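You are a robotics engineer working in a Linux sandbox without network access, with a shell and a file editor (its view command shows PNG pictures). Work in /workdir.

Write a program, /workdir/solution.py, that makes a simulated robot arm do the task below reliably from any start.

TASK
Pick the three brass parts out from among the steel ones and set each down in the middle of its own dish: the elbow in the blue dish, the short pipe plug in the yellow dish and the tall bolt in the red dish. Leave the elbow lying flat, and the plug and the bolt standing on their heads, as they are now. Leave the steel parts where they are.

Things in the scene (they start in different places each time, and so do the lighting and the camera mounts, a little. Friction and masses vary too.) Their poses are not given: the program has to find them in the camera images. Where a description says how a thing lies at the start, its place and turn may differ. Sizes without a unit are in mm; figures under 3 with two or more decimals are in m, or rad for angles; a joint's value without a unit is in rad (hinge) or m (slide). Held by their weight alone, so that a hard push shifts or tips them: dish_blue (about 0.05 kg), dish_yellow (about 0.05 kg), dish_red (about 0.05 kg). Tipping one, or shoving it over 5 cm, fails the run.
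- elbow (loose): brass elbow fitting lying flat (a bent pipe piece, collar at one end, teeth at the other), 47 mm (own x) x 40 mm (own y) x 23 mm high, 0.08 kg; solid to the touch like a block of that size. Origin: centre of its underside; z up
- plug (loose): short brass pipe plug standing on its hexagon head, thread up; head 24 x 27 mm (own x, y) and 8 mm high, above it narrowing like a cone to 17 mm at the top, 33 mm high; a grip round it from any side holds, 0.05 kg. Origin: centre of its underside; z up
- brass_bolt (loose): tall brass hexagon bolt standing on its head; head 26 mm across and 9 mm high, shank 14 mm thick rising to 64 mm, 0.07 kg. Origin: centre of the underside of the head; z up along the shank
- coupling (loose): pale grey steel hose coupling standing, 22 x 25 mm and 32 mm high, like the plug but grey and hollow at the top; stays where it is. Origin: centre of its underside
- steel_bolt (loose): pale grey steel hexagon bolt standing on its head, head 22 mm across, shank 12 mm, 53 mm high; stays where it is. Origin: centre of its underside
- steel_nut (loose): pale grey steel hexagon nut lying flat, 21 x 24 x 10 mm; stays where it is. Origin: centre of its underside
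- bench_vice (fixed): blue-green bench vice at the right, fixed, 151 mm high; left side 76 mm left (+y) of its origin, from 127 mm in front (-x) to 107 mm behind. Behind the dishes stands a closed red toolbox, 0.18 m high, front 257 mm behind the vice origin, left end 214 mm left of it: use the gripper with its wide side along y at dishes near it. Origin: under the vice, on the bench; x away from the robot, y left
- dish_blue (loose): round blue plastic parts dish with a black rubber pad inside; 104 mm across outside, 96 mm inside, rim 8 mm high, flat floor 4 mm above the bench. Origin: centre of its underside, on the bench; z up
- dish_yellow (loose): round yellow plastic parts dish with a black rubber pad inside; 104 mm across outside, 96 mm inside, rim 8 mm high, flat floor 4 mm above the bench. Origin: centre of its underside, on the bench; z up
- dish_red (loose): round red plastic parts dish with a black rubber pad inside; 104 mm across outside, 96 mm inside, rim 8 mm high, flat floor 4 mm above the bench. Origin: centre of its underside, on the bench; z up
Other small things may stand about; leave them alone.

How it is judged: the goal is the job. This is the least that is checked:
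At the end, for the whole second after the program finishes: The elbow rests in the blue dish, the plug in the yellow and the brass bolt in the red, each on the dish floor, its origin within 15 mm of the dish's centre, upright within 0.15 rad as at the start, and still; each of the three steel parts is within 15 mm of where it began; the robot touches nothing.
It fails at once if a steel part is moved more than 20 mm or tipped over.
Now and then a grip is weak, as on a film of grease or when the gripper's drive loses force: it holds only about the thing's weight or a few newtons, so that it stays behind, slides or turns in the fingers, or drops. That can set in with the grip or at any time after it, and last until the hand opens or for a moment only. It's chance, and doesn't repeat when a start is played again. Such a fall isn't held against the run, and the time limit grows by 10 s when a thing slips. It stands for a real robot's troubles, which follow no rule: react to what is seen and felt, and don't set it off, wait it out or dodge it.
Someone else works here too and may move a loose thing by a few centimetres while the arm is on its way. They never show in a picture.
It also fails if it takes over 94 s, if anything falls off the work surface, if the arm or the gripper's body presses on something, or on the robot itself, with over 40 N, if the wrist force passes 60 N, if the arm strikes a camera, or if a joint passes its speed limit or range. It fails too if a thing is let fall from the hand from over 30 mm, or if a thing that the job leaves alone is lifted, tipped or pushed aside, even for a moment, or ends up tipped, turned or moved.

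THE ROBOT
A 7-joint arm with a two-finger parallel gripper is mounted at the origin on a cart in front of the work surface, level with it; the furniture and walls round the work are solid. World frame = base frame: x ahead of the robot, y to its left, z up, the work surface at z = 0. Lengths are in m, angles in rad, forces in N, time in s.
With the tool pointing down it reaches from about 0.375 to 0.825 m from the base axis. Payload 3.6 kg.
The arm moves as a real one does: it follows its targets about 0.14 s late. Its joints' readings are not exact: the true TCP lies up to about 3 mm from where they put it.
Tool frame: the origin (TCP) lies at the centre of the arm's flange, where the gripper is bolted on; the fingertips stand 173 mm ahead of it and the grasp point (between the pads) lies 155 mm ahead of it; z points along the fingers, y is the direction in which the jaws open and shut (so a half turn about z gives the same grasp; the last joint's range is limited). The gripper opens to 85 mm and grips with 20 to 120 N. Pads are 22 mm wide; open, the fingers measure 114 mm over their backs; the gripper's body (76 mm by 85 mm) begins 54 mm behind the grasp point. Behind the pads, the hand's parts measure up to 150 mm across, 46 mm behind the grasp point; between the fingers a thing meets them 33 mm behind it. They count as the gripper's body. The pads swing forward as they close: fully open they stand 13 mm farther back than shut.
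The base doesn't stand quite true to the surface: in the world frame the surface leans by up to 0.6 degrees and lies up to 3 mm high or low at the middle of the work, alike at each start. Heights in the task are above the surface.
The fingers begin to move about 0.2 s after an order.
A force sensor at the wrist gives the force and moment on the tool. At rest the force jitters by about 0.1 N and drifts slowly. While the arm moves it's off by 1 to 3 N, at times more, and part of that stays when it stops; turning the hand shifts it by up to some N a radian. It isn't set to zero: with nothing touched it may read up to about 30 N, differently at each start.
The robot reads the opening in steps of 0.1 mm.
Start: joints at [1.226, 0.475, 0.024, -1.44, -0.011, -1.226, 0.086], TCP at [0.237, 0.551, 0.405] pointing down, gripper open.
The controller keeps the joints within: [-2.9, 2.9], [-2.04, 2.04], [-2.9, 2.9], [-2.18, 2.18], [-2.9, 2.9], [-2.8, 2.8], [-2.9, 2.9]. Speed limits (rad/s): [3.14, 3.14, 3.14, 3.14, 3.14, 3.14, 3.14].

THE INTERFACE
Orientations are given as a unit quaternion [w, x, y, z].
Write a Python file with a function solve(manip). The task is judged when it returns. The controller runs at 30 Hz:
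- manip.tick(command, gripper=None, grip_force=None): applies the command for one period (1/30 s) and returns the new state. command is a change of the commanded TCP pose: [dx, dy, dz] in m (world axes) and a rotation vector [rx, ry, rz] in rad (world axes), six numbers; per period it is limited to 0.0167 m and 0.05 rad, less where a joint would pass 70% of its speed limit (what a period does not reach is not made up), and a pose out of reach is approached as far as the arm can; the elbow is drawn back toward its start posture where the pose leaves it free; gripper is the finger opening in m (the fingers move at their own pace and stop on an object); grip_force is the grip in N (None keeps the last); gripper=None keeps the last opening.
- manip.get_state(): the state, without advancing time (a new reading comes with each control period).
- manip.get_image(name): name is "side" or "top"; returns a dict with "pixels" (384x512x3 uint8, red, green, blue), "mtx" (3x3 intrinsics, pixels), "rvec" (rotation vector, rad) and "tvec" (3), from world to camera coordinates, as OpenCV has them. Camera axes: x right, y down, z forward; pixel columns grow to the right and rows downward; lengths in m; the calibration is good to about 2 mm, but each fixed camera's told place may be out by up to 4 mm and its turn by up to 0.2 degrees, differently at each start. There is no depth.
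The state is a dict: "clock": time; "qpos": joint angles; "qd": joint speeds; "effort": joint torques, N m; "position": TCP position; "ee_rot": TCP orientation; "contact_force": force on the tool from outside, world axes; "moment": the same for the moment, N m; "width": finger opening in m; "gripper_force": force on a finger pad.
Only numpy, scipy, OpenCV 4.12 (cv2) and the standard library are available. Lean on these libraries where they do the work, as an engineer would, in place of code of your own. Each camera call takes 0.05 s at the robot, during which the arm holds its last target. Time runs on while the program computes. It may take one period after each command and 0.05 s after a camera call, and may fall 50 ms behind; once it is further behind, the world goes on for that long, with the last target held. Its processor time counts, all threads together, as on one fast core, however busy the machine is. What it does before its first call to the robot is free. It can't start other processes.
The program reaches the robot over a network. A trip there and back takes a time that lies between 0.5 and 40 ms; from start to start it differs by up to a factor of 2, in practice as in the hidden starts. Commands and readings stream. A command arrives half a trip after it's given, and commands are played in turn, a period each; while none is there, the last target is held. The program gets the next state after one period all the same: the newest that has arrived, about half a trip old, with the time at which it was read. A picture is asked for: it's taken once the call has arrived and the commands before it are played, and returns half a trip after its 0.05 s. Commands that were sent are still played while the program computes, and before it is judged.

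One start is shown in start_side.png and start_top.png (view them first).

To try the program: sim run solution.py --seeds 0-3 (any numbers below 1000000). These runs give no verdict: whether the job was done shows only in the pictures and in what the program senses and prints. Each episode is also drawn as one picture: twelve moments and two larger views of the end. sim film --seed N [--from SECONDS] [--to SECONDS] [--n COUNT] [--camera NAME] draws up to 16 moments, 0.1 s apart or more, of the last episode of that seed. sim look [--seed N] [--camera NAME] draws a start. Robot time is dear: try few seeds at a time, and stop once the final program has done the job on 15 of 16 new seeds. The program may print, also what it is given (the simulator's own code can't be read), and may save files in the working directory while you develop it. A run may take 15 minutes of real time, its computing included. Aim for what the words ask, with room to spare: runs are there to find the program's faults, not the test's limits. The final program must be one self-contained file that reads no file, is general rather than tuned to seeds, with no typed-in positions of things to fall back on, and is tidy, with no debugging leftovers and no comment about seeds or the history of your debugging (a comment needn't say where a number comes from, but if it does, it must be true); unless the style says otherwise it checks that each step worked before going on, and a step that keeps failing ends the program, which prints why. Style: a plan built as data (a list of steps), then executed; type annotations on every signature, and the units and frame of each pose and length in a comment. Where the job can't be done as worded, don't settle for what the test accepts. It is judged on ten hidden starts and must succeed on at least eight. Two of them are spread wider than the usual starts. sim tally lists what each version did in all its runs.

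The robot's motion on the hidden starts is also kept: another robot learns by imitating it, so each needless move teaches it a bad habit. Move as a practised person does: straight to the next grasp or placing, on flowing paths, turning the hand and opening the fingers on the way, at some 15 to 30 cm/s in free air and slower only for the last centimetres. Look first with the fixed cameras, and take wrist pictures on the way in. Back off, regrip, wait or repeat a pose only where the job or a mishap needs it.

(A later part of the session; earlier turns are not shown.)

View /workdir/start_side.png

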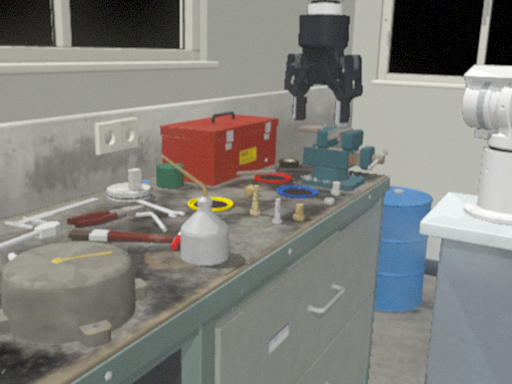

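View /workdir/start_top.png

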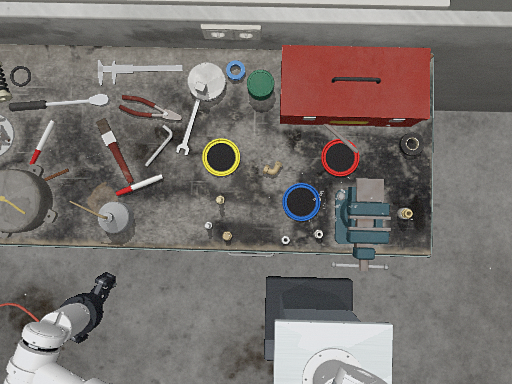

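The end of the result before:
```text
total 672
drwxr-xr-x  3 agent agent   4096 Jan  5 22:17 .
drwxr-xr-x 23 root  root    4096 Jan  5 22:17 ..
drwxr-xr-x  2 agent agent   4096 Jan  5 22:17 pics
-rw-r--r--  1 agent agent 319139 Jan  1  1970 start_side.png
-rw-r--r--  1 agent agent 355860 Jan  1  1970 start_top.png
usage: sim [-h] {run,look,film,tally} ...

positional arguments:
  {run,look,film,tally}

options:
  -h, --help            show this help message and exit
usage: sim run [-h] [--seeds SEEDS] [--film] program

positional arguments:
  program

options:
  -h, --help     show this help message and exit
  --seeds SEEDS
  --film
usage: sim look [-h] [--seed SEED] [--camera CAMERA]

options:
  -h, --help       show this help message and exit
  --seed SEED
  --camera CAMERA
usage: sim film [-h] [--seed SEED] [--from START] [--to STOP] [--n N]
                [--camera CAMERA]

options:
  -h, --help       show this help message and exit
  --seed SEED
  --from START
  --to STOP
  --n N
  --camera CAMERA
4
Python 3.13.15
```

```bash
cd /workdir; mkdir -p data; cat > grab.py <<'E'
import numpy as np, pickle, time, os
def solve(manip):
    d={'state':manip.get_state()}
    for n in ('top','side'):
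        d[n]=[manip.get_image(n) for _ in range(2)]
    d['state2']=manip.get_state()
    k='%d_%d'%(time.time()*1000,os.getpid())
    pickle.dump(d,open('data/g_%s.pkl'%k,'wb'))
    print(k); print(d['state'],d['state2']['clock'])
    for n in ('top','side'):
        print({k:v for k,v in d[n][0].items() if k!='pixels'})
E
time sim run grab.py --seeds 0-3; ls data pics; sim tally
```

```text
seed 0: ran (1.5 s)
  peaks (forces smoothed over 0.04 s; joint_speed as a share of its limit): {'wrist_N': 0.06, 'joint_speed': 0.0}
  printed:
    1799187460483_887
    {'clock': 0.0, 'qpos': array([ 1.22194029,  0.47555068,  0.02653578, -1.4437869 , -0.0081644 ,
           -1.2239817 ,  0.08424501]), 'qd': array([ 7.67652989e-05, -9.33871991e-04,  6.84958537e-05,  1.59735427e-04,
            8.98797345e-04,  1.41515116e-03,  2.13382558e-04]), 'effort': array([ 2.37241978e-01, -4.85404062e+01, -2.23753934e+00,  1.36195089e+01,
           -1.21063479e+00,  5.79315592e-02,  2.16216529e-02]), 'position': array([0.23707624, 0.55055507, 0.40302162]), 'ee_rot': array([-0.00127674,  0.83522867,  0.54989769, -0.00199552]), 'contact_force': array([  6.08706841,  11.7998448 , -19.77115032]), 'moment': array([ 0.27827368, -0.35848323, -0.12943075]), 'gripper_force': 0.0, 'width': 0.085455} 0.2
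    {'mtx': array([[493.96320196,   0.        , 255.35954761],
           [  0.        , 493.96320196, 187.40901037],
           [  0.        ,   0.        ,   1.        ]]), 'rvec': array([ 2.1956239 , -2.18674691,  0.06018129]), 'tvec': array([0.23508058, 0.52853049, 1.32014818])}
    {'mtx': array([[557.89122695,   0.        , 252.66712893],
           [  0.        , 557.89122695, 189.05005778],
           [  0.        ,   0.        ,   1.        ]]), 'rvec': array([ 0.53295287, -2.15617003,  1.71935863]), 'tvec': array([0.54624466, 0.03602318, 1.28023814])}
seed 1: ran (1.51 s)
  peaks (forces smoothed over 0.04 s; joint_speed as a share of its limit): {'wrist_N': 0.06, 'joint_speed': 0.0}
  printed:
    1799187460561_884
    {'clock': 0.0, 'qpos': array([ 1.22194456,  0.47555458,  0.02652983, -1.44379114, -0.00816319,
           -1.22397043,  0.08423658]), 'qd': array([ 0.00023868, -0.00052267,  0.00218097,  0.00111761,  0.00103778,
            0.00057469,  0.0005306 ]), 'effort': array([ 2.40392150e-01, -4.85169659e+01, -2.22627075e+00,  1.36474119e+01,
           -1.18975448e+00,  6.69342676e-02,  2.12546412e-02]), 'position': array([0.23707645, 0.55055564, 0.40301793]), 'ee_rot': array([-0.00127711,  0.83522674,  0.54990061, -0.00199386]), 'contact_force': array([  1.78495773, -11.17748174,  -5.09632517]), 'moment': array([-0.12037153,  0.04080016, -0.1415635 ]), 'gripper_force': 0.0, 'width': 0.085455} 0.2083
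    {'mtx': array([[493.96320196,   0.        , 255.35954761],
           [  0.        , 493.96320196, 187.40901037],
           [  0.        ,   0.        ,   1.        ]]), 'rvec': array([ 2.18531349, -2.22807781,  0.0399417 ]), 'tvec': array([0.22674892, 0.4926065 , 1.33127171])}
    {'mtx': array([[557.89122695,   0.        , 252.66712893],
           [  0.        , 557.89122695, 189.05005778],
           [  0.        ,   0.        ,   1.        ]]), 'rvec': array([ 0.52965457, -2.19219719,  1.70881663]), 'tvec': array([0.54079836, 0.03026672, 1.29248405])}
seed 2: ran (1.51 s)
  peaks (forces smoothed over 0.04 s; joint_speed as a share of its limit): {'wrist_N': 0.06, 'joint_speed': 0.0}
  printed:
    1799187460539_885
    {'clock': 0.0, 'qpos': array([ 1.22195029,  0.47555473,  0.02653257, -1.44378729, -0.00816783,
           -1.223967  ,  0.08423942]), 'qd': array([ 1.87422409e-03, -8.08956608e-05,  1.64903873e-03, -6.47475920e-04,
            9.01099817e-04,  9.73088816e-06,  1.88335401e-04]), 'effort': array([ 2.36819106e-01, -4.85384814e+01, -2.26130409e+00,  1.36192532e+01,
           -1.20421307e+00,  5.95224174e-02, -3.73271220e-03]), 'position': array([0.23707333, 0.55055906, 0.40301938]), 'ee_rot': array([-0.00127809,  0.83522486,  0.54990348, -0.00199009]), 'contact_force': array([ -0.45421587,  -4.31822908, -16.9479976 ]), 'moment': array([ 0.16256683,  0.22608219, -0.06275196]), 'gripper_force': 0.0, 'width': 0.085455} 0.2083
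    {'mtx': array([[493.96320196,   0.        , 255.35954761],
           [  0.        , 493.96320196, 187.40901037],
           [  0.        ,   0.        ,   1.        ]]), 'rvec': array([ 2.1582855 , -2.22246037,  0.05138972]), 'tvec': array([0.23920385, 0.50440099, 1.34529447])}
    {'mtx': array([[557.89122695,   0.        , 252.66712893],
           [  0.        , 557.89122695, 189.05005778],
           [  0.        ,   0.        ,   1.        ]]), 'rvec': array([ 0.53480415, -2.159463  ,  1.70065534]), 'tvec': array([0.5765825, 0.0390571, 1.2682167])}
seed 3: ran (1.51 s)
  peaks (forces smoothed over 0.04 s; joint_speed as a share of its limit): {'wrist_N': 0.06, 'joint_speed': 0.0}
  printed:
    1799187460538_888
    {'clock': 0.0, 'qpos': array([ 1.22194616,  0.47555396,  0.02652832, -1.44378778, -0.00815746,
           -1.22397267,  0.08424077]), 'qd': array([ 1.29626110e-03,  1.37630947e-04,  7.66984823e-04, -3.89676041e-04,
            3.64664853e-04, -9.39464836e-04,  4.39430409e-05]), 'effort': array([ 2.60617097e-01, -4.85284716e+01, -2.24906618e+00,  1.35978463e+01,
           -1.20482248e+00,  7.31277421e-02,  2.61467271e-02]), 'position': array([0.23707558, 0.55055628, 0.40301933]), 'ee_rot': array([-0.00127947,  0.83522837,  0.54989814, -0.00199463]), 'contact_force': array([ 5.54780717, -0.05866992,  0.44707061]), 'moment': array([ 0.00084588, -0.07507338, -0.04054605]), 'gripper_force': 0.0, 'width': 0.085455} 0.2083
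    {'mtx': array([[493.96320196,   0.        , 255.35954761],
           [  0.        , 493.96320196, 187.40901037],
           [  0.        ,   0.        ,   1.        ]]), 'rvec': array([ 2.18316991, -2.21111109,  0.03593231]), 'tvec': array([0.23187275, 0.50528259, 1.34667335])}
    {'mtx': array([[557.89122695,   0.        , 252.66712893],
           [  0.        , 557.89122695, 189.05005778],
           [  0.        ,   0.        ,   1.        ]]), 'rvec': array([ 0.60913685, -2.16491949,  1.71615781]), 'tvec': array([0.56411896, 0.05569108, 1.27071799])}
4 run
data:
g_1799187460483_887.pkl
g_1799187460538_888.pkl
g_1799187460539_885.pkl
g_1799187460561_884.pkl

pics:
version 1, grab.py: 4 runs, on seeds 0-3; peak wrist force 0 N, highest fall 0 mm, largest shift of a thing to be left alone 0 mm
The program as it stands hasn't run.

real	0m6.353s
user	0m0.016s
sys	0m0.010s
```

```bash
cd /workdir; cat > view.py <<'E'
import pickle,glob,cv2,numpy as np,sys
fs=sorted(glob.glob('data/g_*.pkl'))
a,b=int(sys.argv[1]),int(sys.argv[2])
rows=[]
for f in fs[a:b]:
    d=pickle.load(open(f,'rb'))
    t=d['top'][0]['pixels'][110:270,170:400,::-1]; s=d['side'][0]['pixels'][110:270,160:390,::-1]
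    rows.append(cv2.resize(np.hstack([t,s]),None,fx=4,fy=4,interpolation=cv2.INTER_CUBIC))
    for n in('top','side'):
        R=cv2.Rodrigues(d[n][0]['rvec'])[0]; print(f,n,-R.T@d[n][0]['tvec'], (d[n][0]['pixels'].astype(float)-d[n][1]['pixels']).std())
cv2.imwrite('v.png',np.vstack(rows))
E
python3 view.py 0 2; cp v.png v0.png; python3 view.py 2 4
```

View /workdir/v0.png

View /workdir/v.png

```text
data/g_1799187460483_887.pkl top [0.4510975  0.23388447 1.34878007] 3.3649866797966146
data/g_1799187460483_887.pkl side [-0.12928368  1.34757135  0.32561909] 3.914107182468771
data/g_1799187460538_888.pkl top [0.45320062 0.21524609 1.36780221] 3.4369353636342375
data/g_1799187460538_888.pkl side [-0.12973431  1.34308176  0.33964143] 3.9921122132448454
data/g_1799187460539_885.pkl top [0.43768175 0.21577882 1.3723448 ] 3.437464398649933
data/g_1799187460539_885.pkl side [-0.10736984  1.34641697  0.34348147] 3.777983228421686
data/g_1799187460561_884.pkl top [0.45336994 0.22245022 1.34585742] 3.497724502448831
data/g_1799187460561_884.pkl side [-0.11193658  1.35268125  0.34873713] 3.7763071637791974
```

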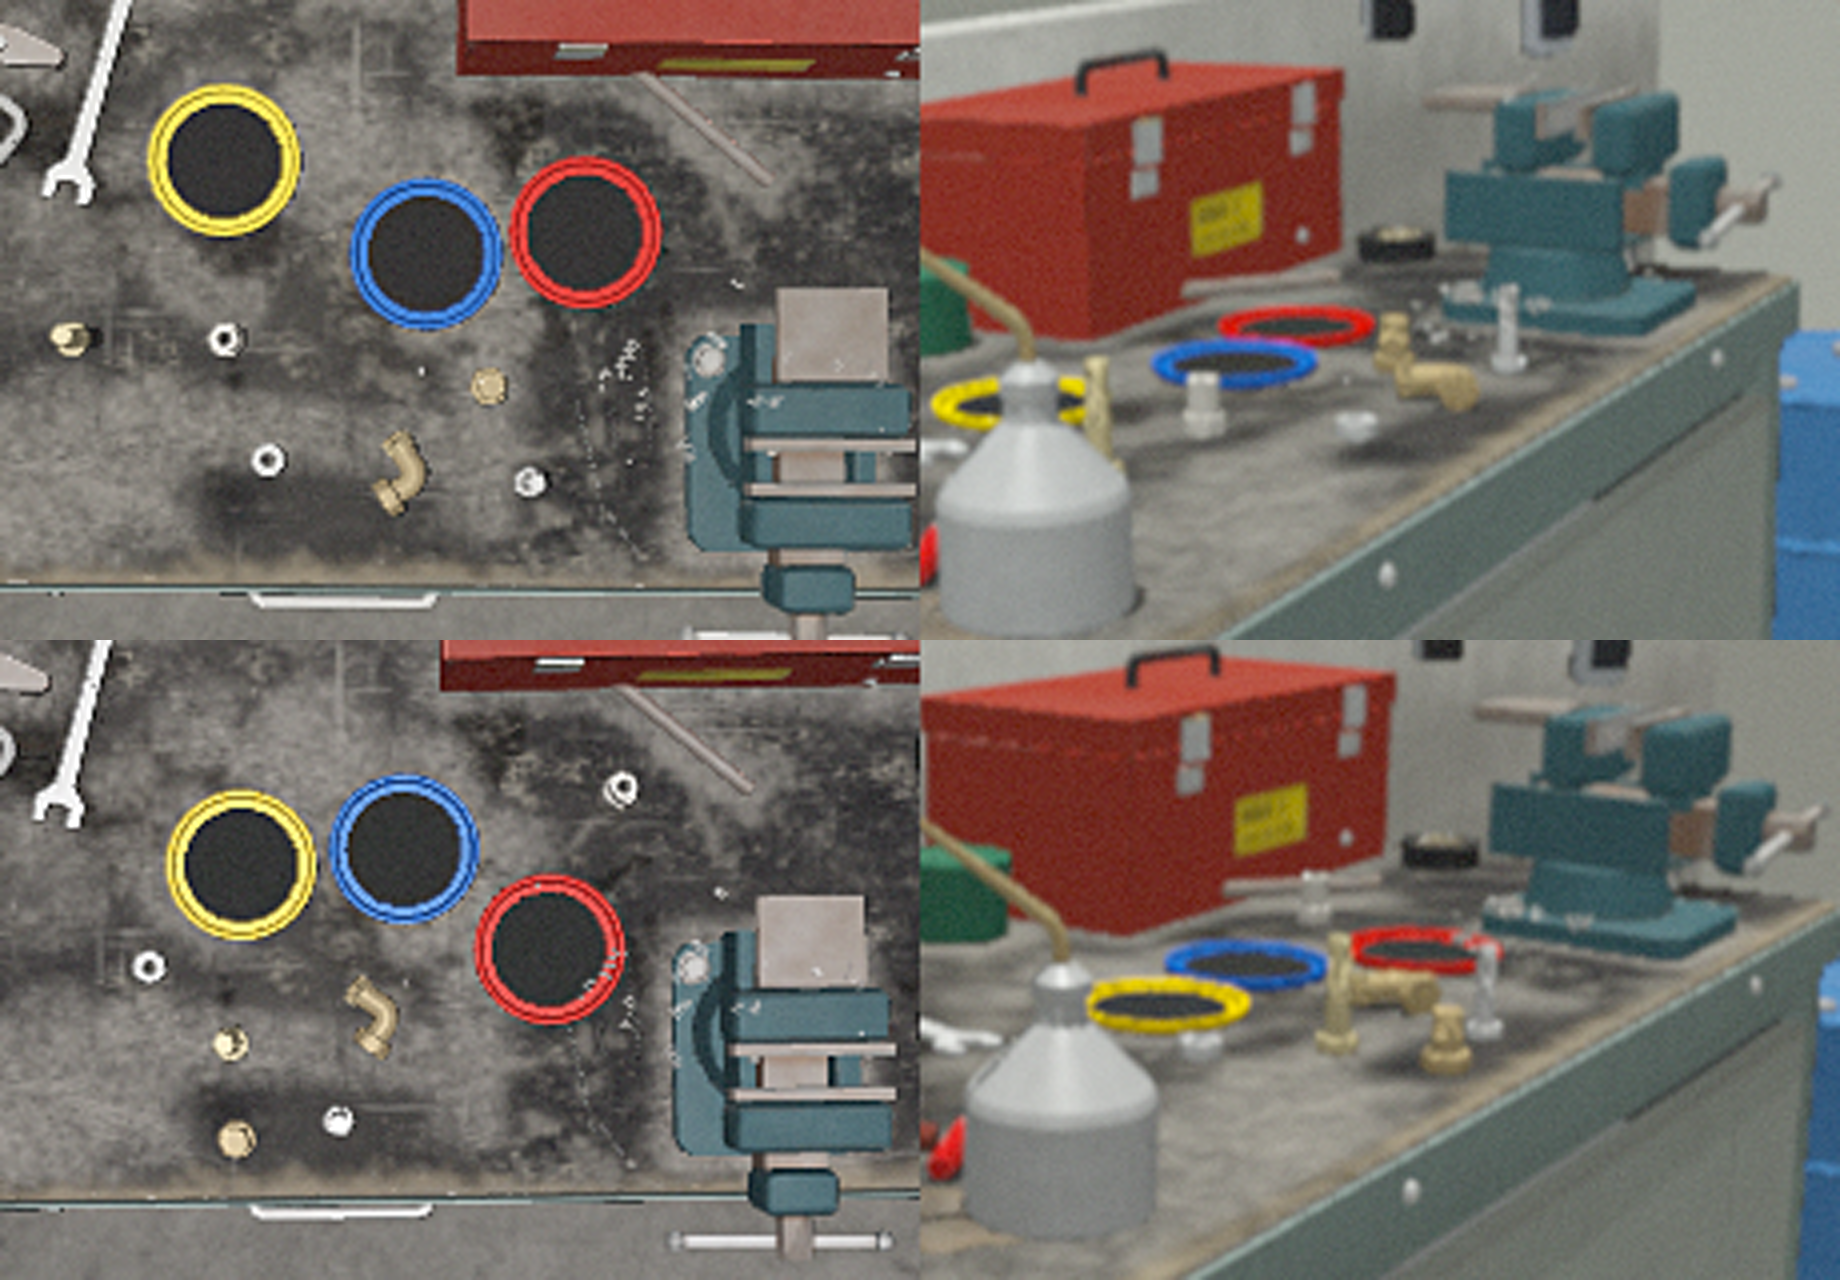

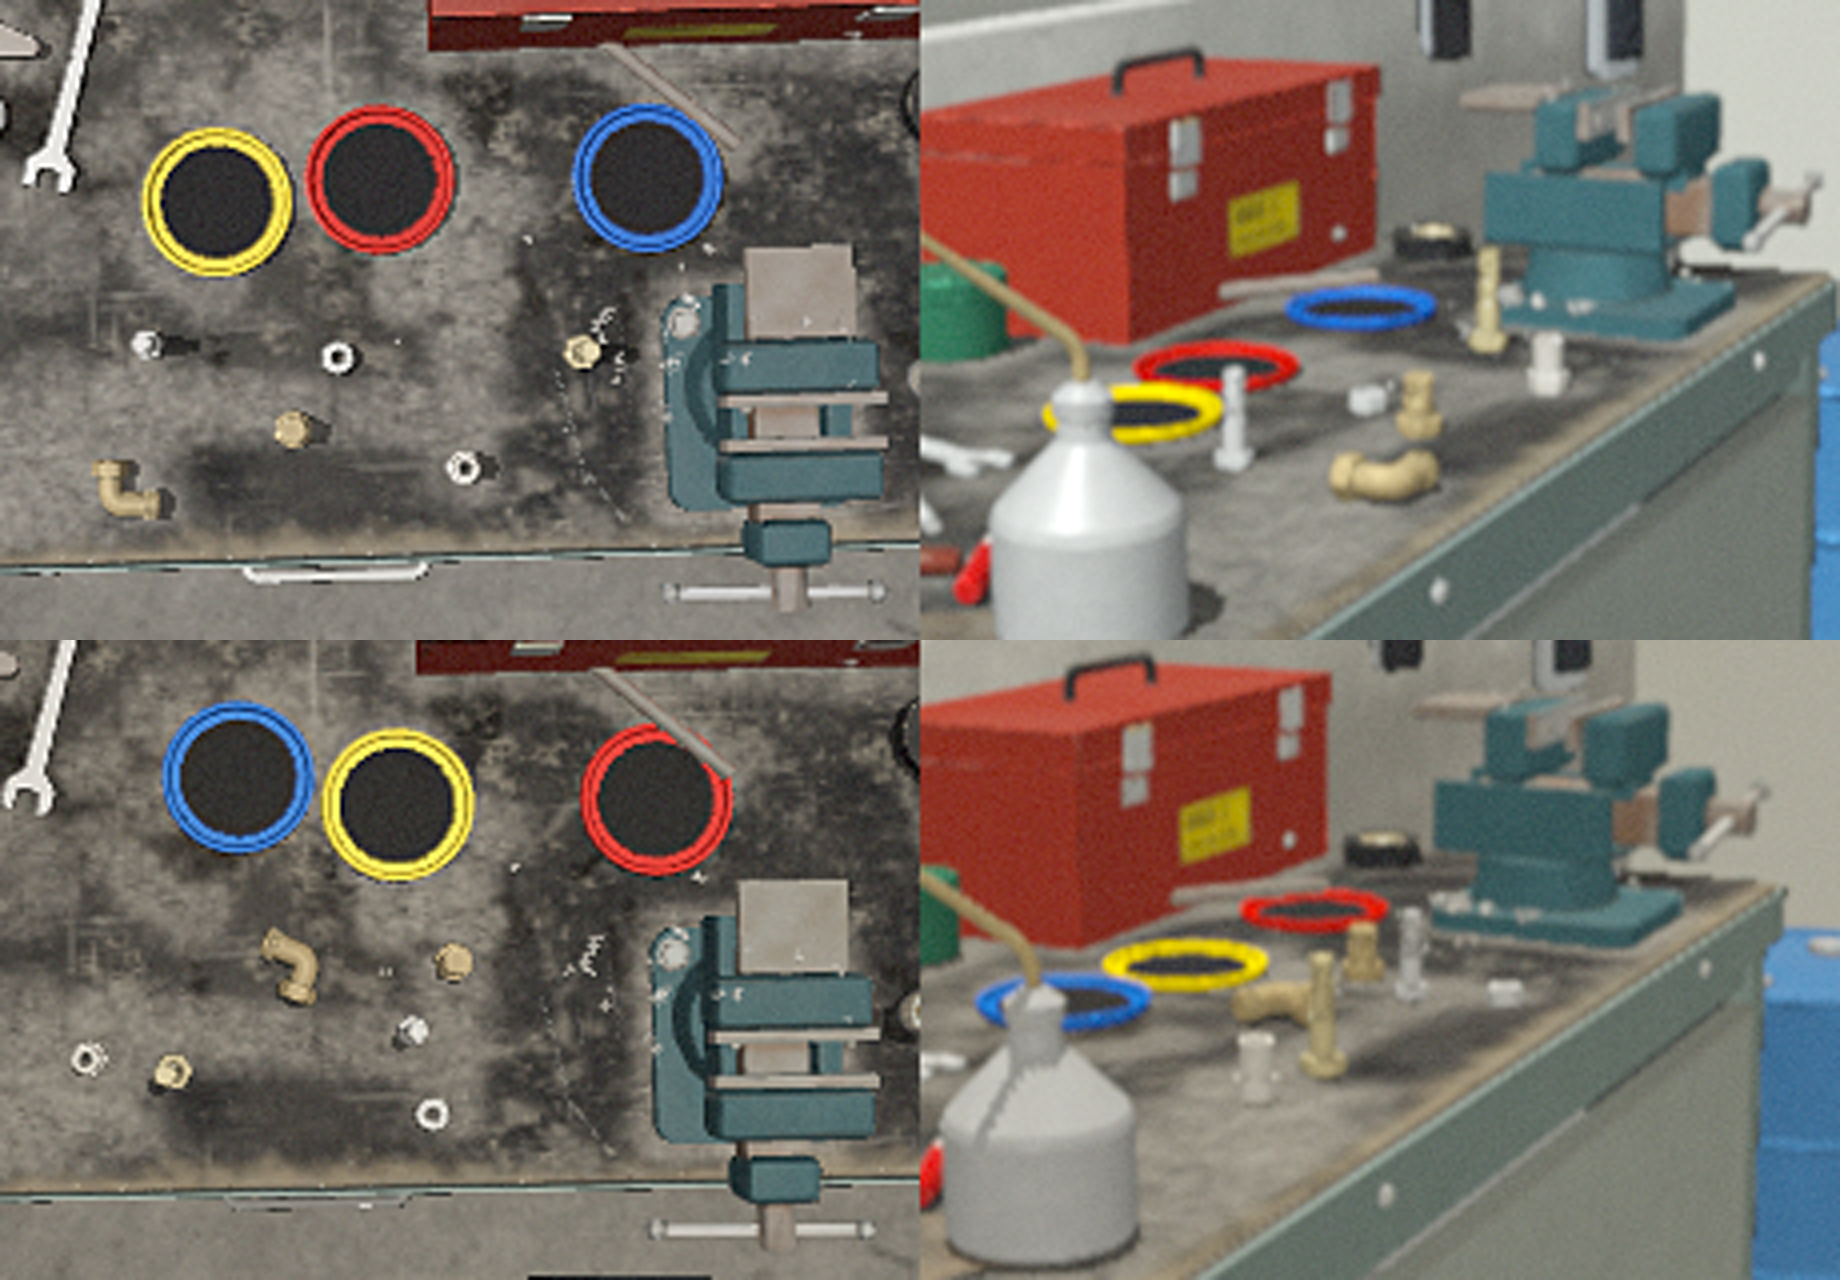

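```bash
cd /workdir; time sim look --seed 0 --camera top; sim look --seed 4; sim look --seed 4 --camera foo; ls -la pics; python3 -c "
import cv2,glob
for f in glob.glob('pics/*'): print(f,cv2.imread(f).shape)"
```

```text
picture: /workdir/pics/look_1.png
picture: /workdir/pics/look_2.png
total 680
drwxr-xr-x 2 agent agent   4096 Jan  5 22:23 .
drwxr-xr-x 4 agent agent   4096 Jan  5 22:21 ..
-rw-r--r-- 1 agent agent 350347 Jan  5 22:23 look_1.png
-rw-r--r-- 1 agent agent 333026 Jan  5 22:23 look_2.png
pics/look_1.png (384, 512, 3)
pics/look_2.png (384, 512, 3)

real	0m0.334s
user	0m0.022s
sys	0m0.007s
refused: cameras: side, top
```

```bash
cd /workdir; mkdir -p looks; for s in $(seq 0 59); do for c in top side; do p=$(sim look --seed $s --camera $c | awk '{print $2}'); mv $p looks/${c}_$s.png; done; done; python3 -c "
import cv2,numpy as np
ims=[]
for s in range(4,24):
    t=cv2.resize(cv2.imread(f'looks/top_{s}.png')[100:270,150:400],None,fx=2,fy=2,interpolation=cv2.INTER_CUBIC); cv2.putText(t,str(s),(5,20),0,.7,(0,255,0),2); ims.append(t)
cv2.imwrite('v.png',np.vstack([np.hstack(ims[i:i+4]) for i in range(0,20,4)]))
cv2.imwrite('v0.png',cv2.resize(cv2.imread('looks/top_0.png'),None,fx=3,fy=3,interpolation=cv2.INTER_CUBIC))"
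```

View /workdir/v.png

View /workdir/v0.png

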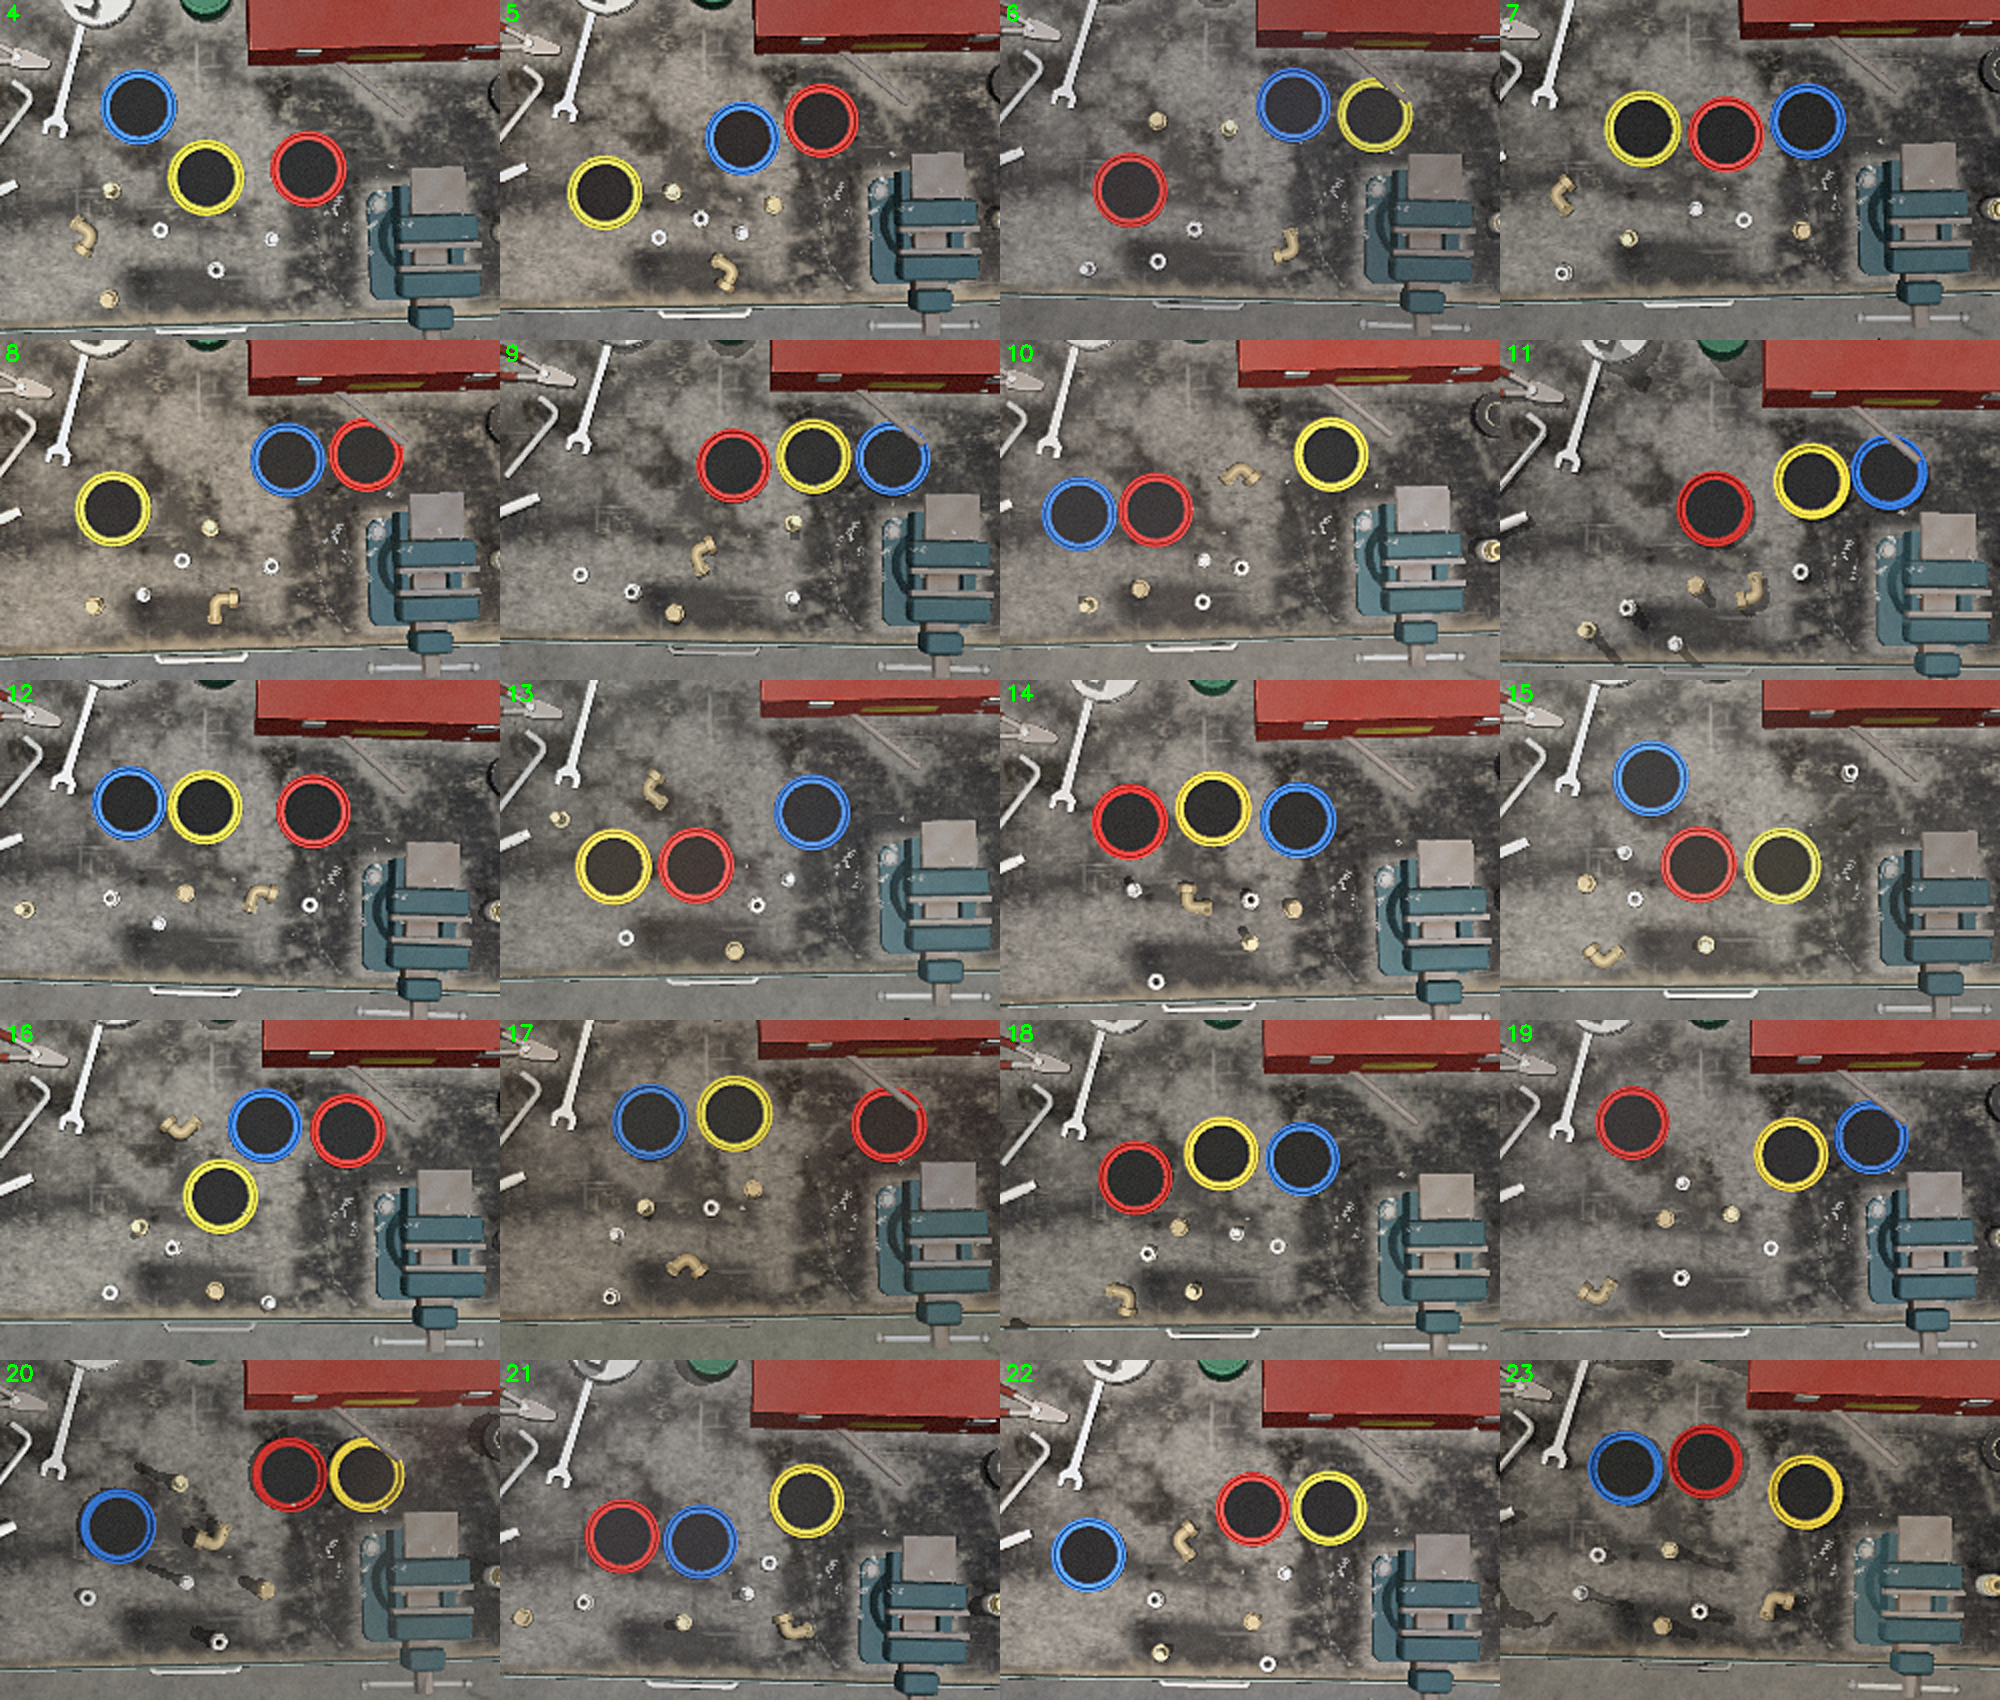

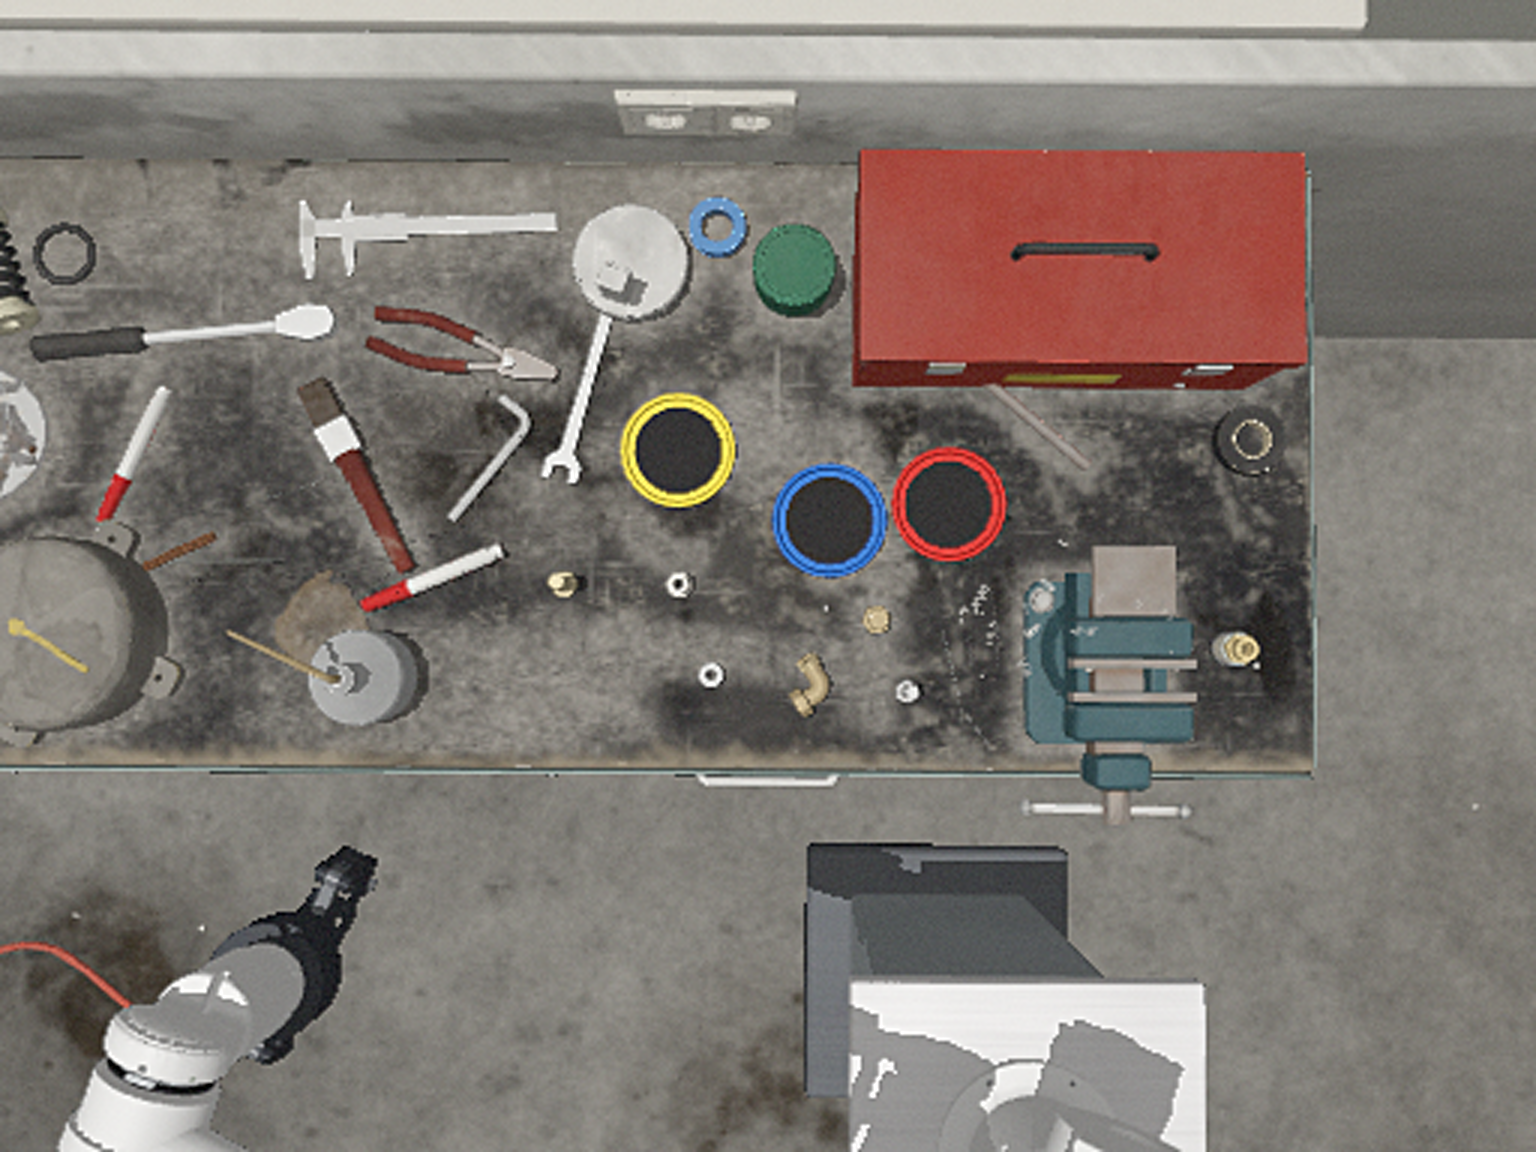

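```bash
cd /workdir; cat > pseudo.py <<'E'
# Offline only: give the `sim look` pictures an approximate calibration by matching to calibrated ones.
import pickle,glob,cv2,numpy as np
fs=sorted(glob.glob('data/g_*.pkl')); D=[pickle.load(open(f,'rb')) for f in fs]
def back(c,uv,z=0):
    R=cv2.Rodrigues(c['rvec'])[0]; o=-R.T@c['tvec']; d=np.c_[uv,np.ones(len(uv))]@np.linalg.inv(c['mtx']).T@R
    return o+d*((z-o[2])/d[:,2])[:,None]
sift=cv2.SIFT_create(contrastThreshold=0.02)
def feat(im):
    g=cv2.resize(cv2.cvtColor(im,cv2.COLOR_RGB2GRAY),None,fx=2,fy=2,interpolation=cv2.INTER_CUBIC)
    k,d=sift.detectAndCompute(g,None); return (np.array([p.pt for p in k])-0.5)/2,d
def match(a,b):
    m=[x for x,y in cv2.BFMatcher().knnMatch(a[1],b[1],k=2) if x.distance<0.7*y.distance]
    return a[0][[x.queryIdx for x in m]],b[0][[x.trainIdx for x in m]]
if __name__=='__main__':
  ref=D[0]; F={n:feat(ref[n][0]['pixels']) for n in('top','side')}
  for d in D[1:]:
    a,b=match(F['top'],feat(d['top'][0]['pixels'])); A=back(ref['top'][0],a);B=back(d['top'][0],b)
    k=(A[:,0]>.36)&(A[:,0]<.7)&(A[:,1]>0)&(A[:,1]<.5)
    print(k.sum(),np.median((B-A)[k],0)*1e3)
  out={}
  for s in range(len(glob.glob('looks/top_*'))):
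    out[s]={}
    for n in F:
        im=cv2.imread(f'looks/{n}_{s}.png')[...,::-1].copy(); c=ref[n][0]
        a,b=match(F[n],feat(im)); A=back(c,a)
        k=(A[:,0]>.33)&(A[:,0]<.88)&(A[:,1]>-.25)&(A[:,1]<1.)&~((A[:,0]>.7)&(A[:,1]<.16))
        if n=='side':
            k&=a[:,1]>170
            R=cv2.Rodrigues(c['rvec'])[0]; o=-R.T@c['tvec']; dd=np.c_[a,np.ones(len(a))]@np.linalg.inv(c['mtx']).T@R
            k2=(a[:,0]>160)&(a[:,0]<380)&(a[:,1]>120)&(a[:,1]<190)&~k
            A[k2]=o+dd[k2]*1.5; k|=k2
        ok,r,t,inl=cv2.solvePnPRansac(A[k],b[k],c['mtx'],None,c['rvec'].copy().reshape(3,1),c['tvec'].copy().reshape(3,1),True,500,0.8)
        out[s][n]=dict(pixels=im,mtx=c['mtx'],rvec=r.ravel(),tvec=t.ravel())
        if s<6 or len(inl)<20: print(s,n,len(inl),-cv2.Rodrigues(r)[0].T@t.ravel())
  pickle.dump(out,open('data/looks.pkl','wb'))
E
python3 pseudo.py
cat > col.py <<'E'
import pickle,cv2,numpy as np
L=pickle.load(open('data/looks.pkl','rb'))
rows=[]
for s in (0,6,8,13,17,20):
    r=[]
    for n,sl in(('top',np.s_[120:270,150:400]),('side',np.s_[120:270,150:400])):
        im=L[s][n]['pixels'][sl].astype(np.float32)+8
        l=np.log(im); a=l[...,0]-l[...,2]; b=l[...,0]-l[...,1]
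        a-=np.median(a); b-=np.median(b)
        r+=[L[s][n]['pixels'][sl][...,::-1],cv2.applyColorMap(np.clip(a*255/.8,0,255).astype(np.uint8),cv2.COLORMAP_JET)]
    rows.append(np.hstack(r))
cv2.imwrite('v.png',cv2.resize(np.vstack(rows),None,fx=2,fy=2,interpolation=cv2.INTER_NEAREST))
E
python3 col.py
```

View /workdir/v.png

```text
287 [-3.09378845 -4.06310189  0.        ]
328 [0.46009469 0.72170091 0.        ]
313 [-5.53234837  4.21298504  0.        ]
0 top 5792 [0.45109749 0.23388447 1.34878007]
0 side 512 [-0.12912212  1.34754075  0.32546695]
1 top 841 [0.46651708 0.2200799  1.34901241]
1 side 133 [-0.11335588  1.35424885  0.34506309]
2 top 802 [0.44821448 0.21559761 1.37291604]
2 side 103 [-0.10779621  1.34640707  0.34206367]
3 top 775 [0.47333024 0.22020891 1.36972693]
3 side 151 [-0.12930733  1.34067523  0.33651901]
4 top 740 [0.46813769 0.22384513 1.34994676]
4 side 144 [-0.12428452  1.35929364  0.34726781]
5 top 973 [0.42897441 0.22178299 1.37629244]
5 side 93 [-0.09975304  1.34676101  0.33082131]
```

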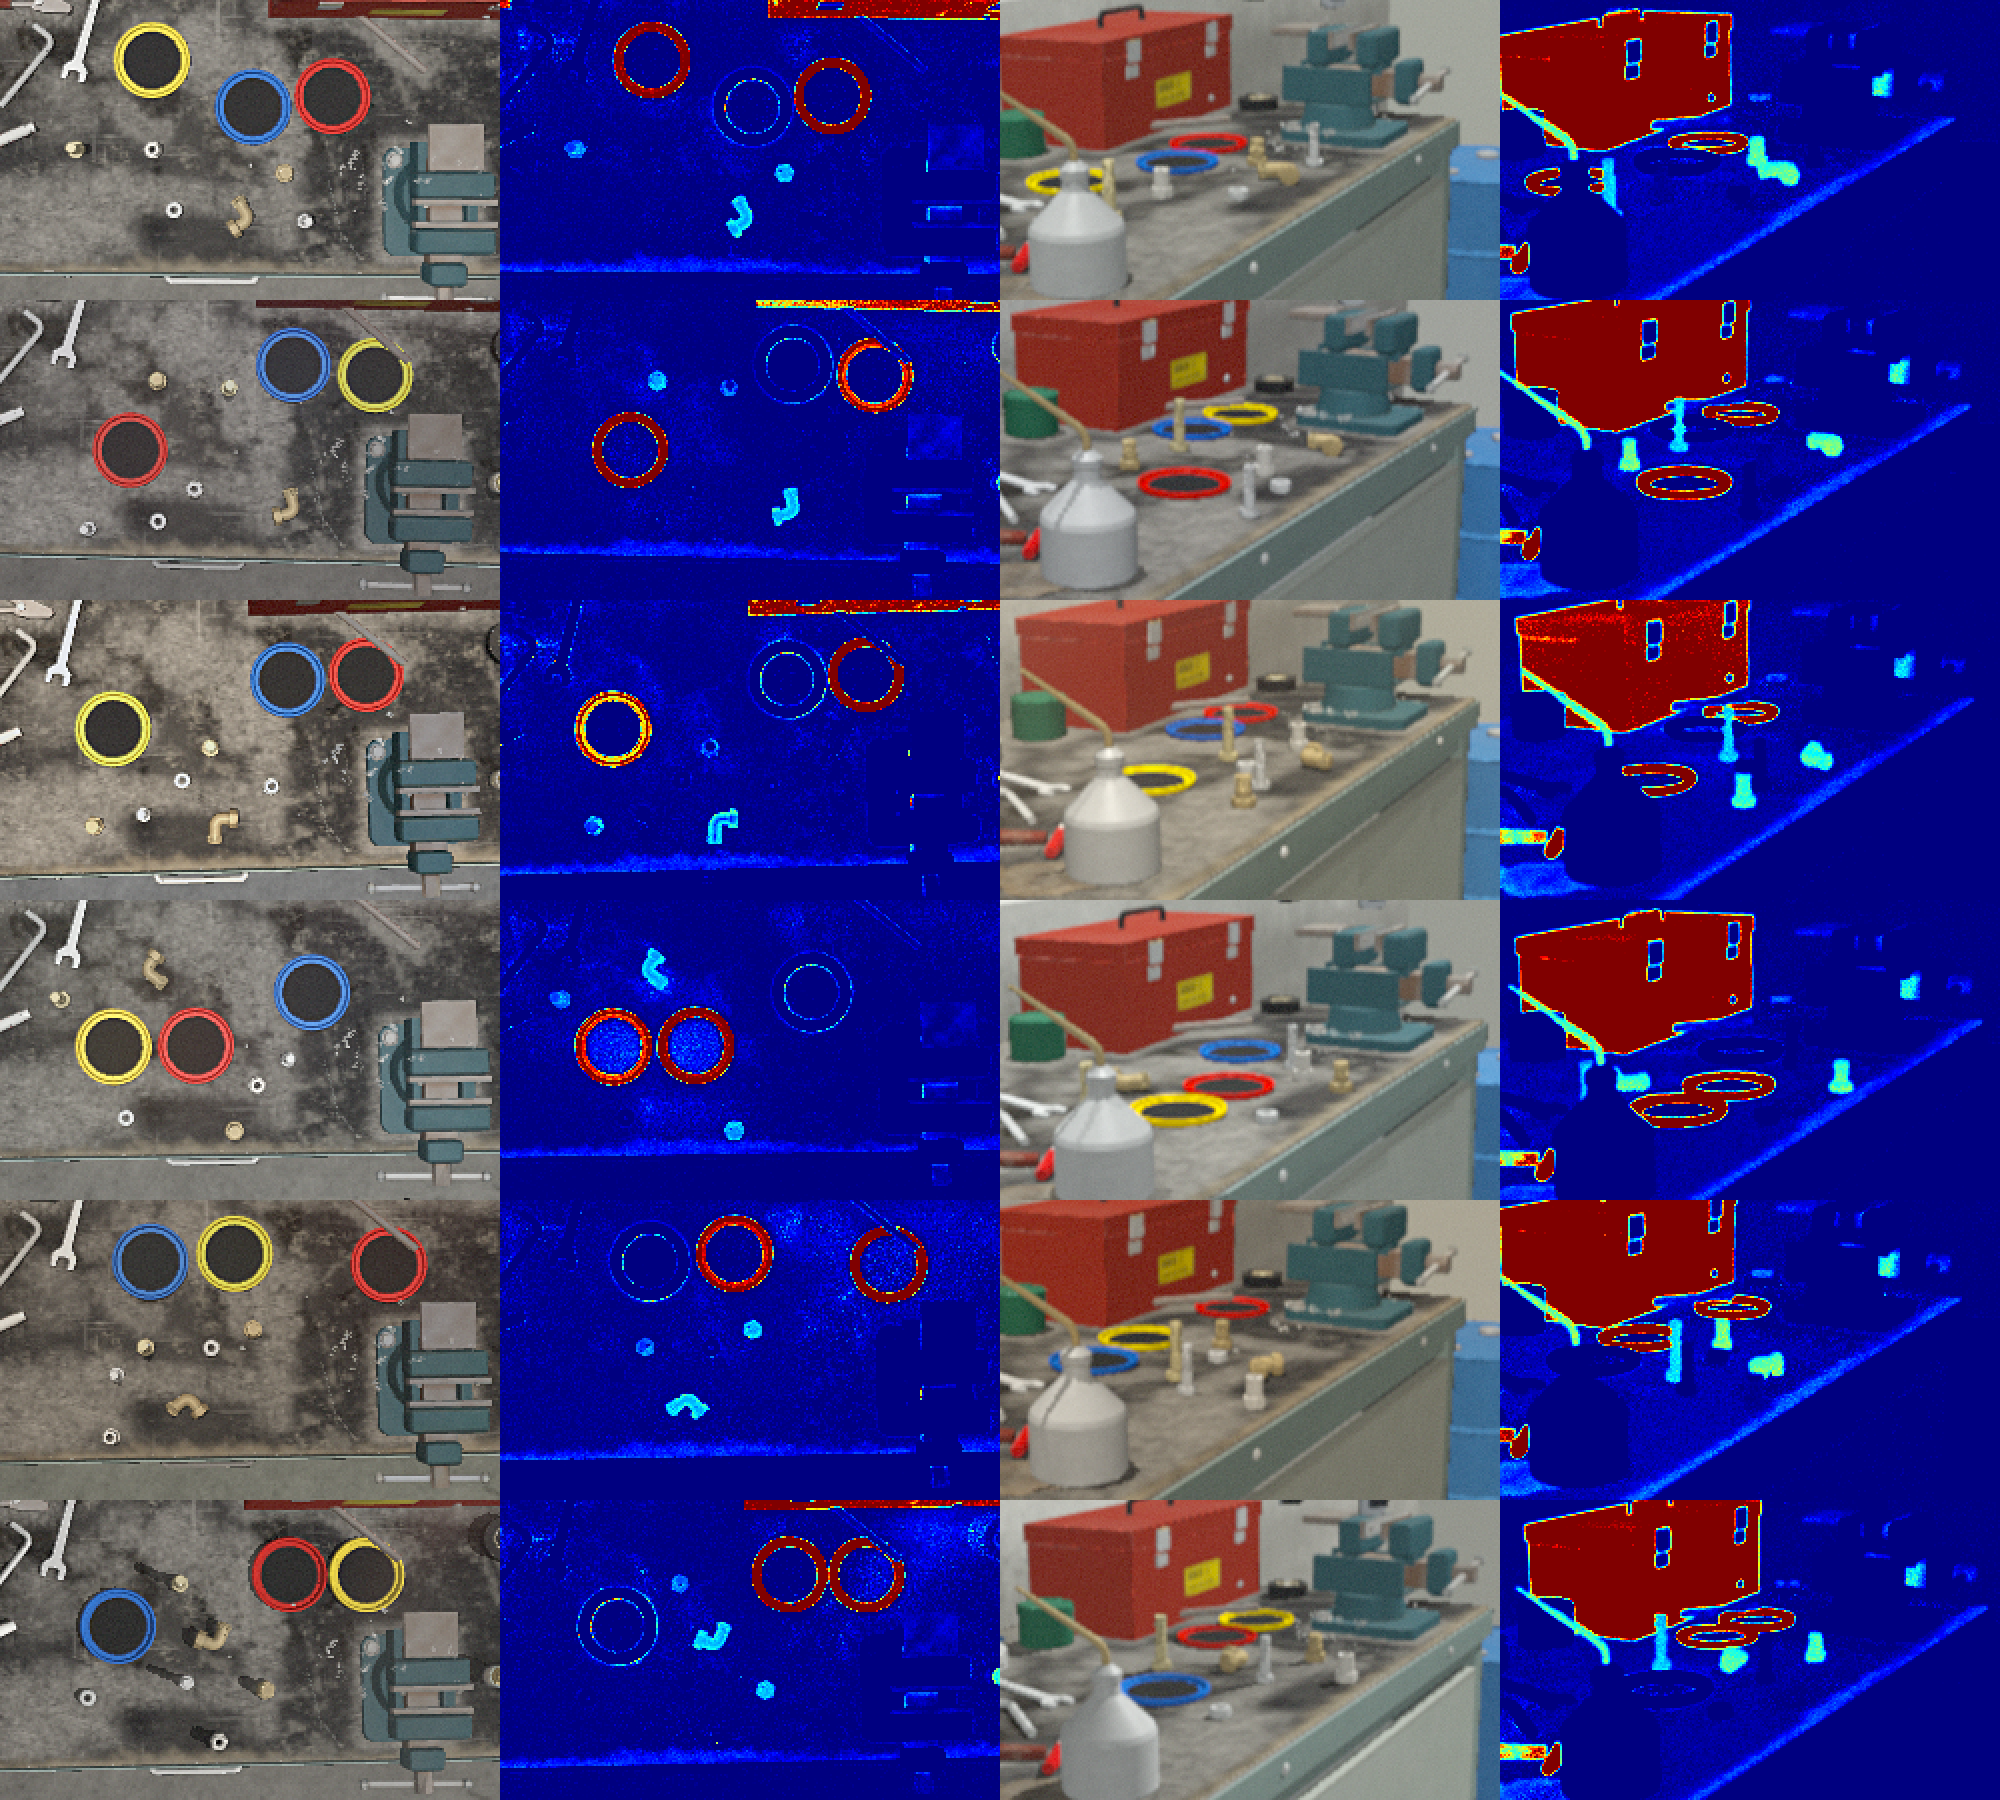

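```bash
cd /workdir; python3 -c "
from pseudo import *
c=D[0]['top'][0]
np.set_printoptions(precision=3,suppress=True)
for n,p,z in [('bolt',(562,584),.02),('coup',(679,584),.02),('nut',(711,674),0),('elb',(812,684),.01),('plug',(876,619),.02),('sb',(907,691),.02),('edge',(700,768),0),('viceL',(1025,660),.01),('vice base back',(1035,582),.01),('vice base front',(1035,742),.01),('tb',(853,385),0),('tbtop',(860,358),.18),('can',(365,677),.05),('anvil',(1093,547),.14),('jaw',(1068,663),.151),('jawR',(1197,663),.151),('handle',(1027,806),.08),('marker',(500,550),0),('spanner',(562,470),0),('green',(795,270),.05),('fit',(1240,650),.03)]:
    print(n,back(c,np.array([p])/3.-1/3,z))
"
cat > probe.py <<'E'
import numpy as np, pickle
from scipy.spatial.transform import Rotation as Ro
def solve(m):
    log=[];pics=[]
    s=m.get_state(); P=s['position'].copy(); R=Ro.from_quat(np.roll(s['ee_rot'],-1))
    def tick(c,g=None,f=None):
        s=m.tick(c,g,f); log.append((dict(s),P.copy(),R.as_quat(),g)); return s
    def snap(tag): pics.append((tag,m.get_state(),m.get_image('top'),m.get_image('side')))
    def go(p,yaw,g=None,v=.25):
        nonlocal P,R
        R1=Ro.from_euler('z',yaw)*Ro.from_euler('x',np.pi); rv=(R1*R.inv()).as_rotvec(); d=np.array(p)-P
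        n=int(30*max(np.linalg.norm(d)/v,np.linalg.norm(rv)/1.)*1.5)+5
        u=np.linspace(0,1,n+1); u=np.diff(3*u*u-2*u**3)
        for k in u:
            P=P+d*k; R=Ro.from_rotvec(rv*k)*R; tick(np.r_[d*k,rv*k],g)
        for _ in range(10): s=tick(np.zeros(6))
        print('err',np.round((s['position']-P)*1e3,2),np.round((Ro.from_quat(np.roll(s['ee_rot'],-1))*R.inv()).as_rotvec(),4))
    def touch():
        nonlocal P
        f0=m.get_state()['contact_force'][2]; fs=[]
        for i in range(70):
            P=P+[0,0,-.0003]; s=tick([0,0,-.0003,0,0,0]); fs.append(s['contact_force'][2]-f0)
            if fs[-1]>5: break
        print('touch',np.round(s['position']-[0,0,.173],4),s['width'],np.round(fs[-8:],1))
    snap('start')
    go([.42,.43,.30],0,0.)
    for x,y in[(.42,.43),(.68,.22),(.42,.045),(.54,.27)]:
        go([x,y,.29],np.pi/2 if y<.1 else 0); snap('hover'); go([x,y,.183],np.pi/2 if y<.1 else 0); touch(); go([x,y,.29],np.pi/2 if y<.1 else 0)
    go([.42,.41,.29],2.1-np.pi)
    for g in(0,.085,.06,.04,.02):
        w=[tick(np.zeros(6),g)['width'] for _ in range(35)]; print(np.round(np.array(w)*1e3,1)); snap('g')
    go([.42,.43,.183],2.1-np.pi,.04); touch(); go([.42,.43,.19],2.1-np.pi,.065);go([.42,.43,.178],2.1-np.pi,.065); touch();go([.42,.43,.25],2.1-np.pi)
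    pickle.dump((log,pics),open('data/probe.pkl','wb'))
E
```

```text
bolt [[0.508 0.421 0.02 ]]
coup [[0.508 0.316 0.02 ]]
nut [[0.428 0.288 0.   ]]
elb [[0.419 0.196 0.01 ]]
plug [[0.478 0.139 0.02 ]]
sb [[0.413 0.112 0.02 ]]
edge [[0.343 0.297 0.   ]]
viceL [[0.441 0.004 0.01 ]]
vice base back [[ 0.512 -0.005  0.01 ]]
vice base front [[ 0.368 -0.004  0.01 ]]
tb [[0.693 0.159 0.   ]]
tbtop [[0.682 0.163 0.18 ]]
can [[0.425 0.588 0.05 ]]
anvil [[ 0.535 -0.029  0.14 ]]
jaw [[ 0.44  -0.006  0.151]]
jawR [[ 0.441 -0.11   0.151]]
handle [[0.318 0.015 0.08 ]]
marker [[0.54  0.481 0.   ]]
spanner [[0.613 0.425 0.   ]]
green [[0.786 0.213 0.05 ]]
fit [[ 0.451 -0.183  0.03 ]]
```

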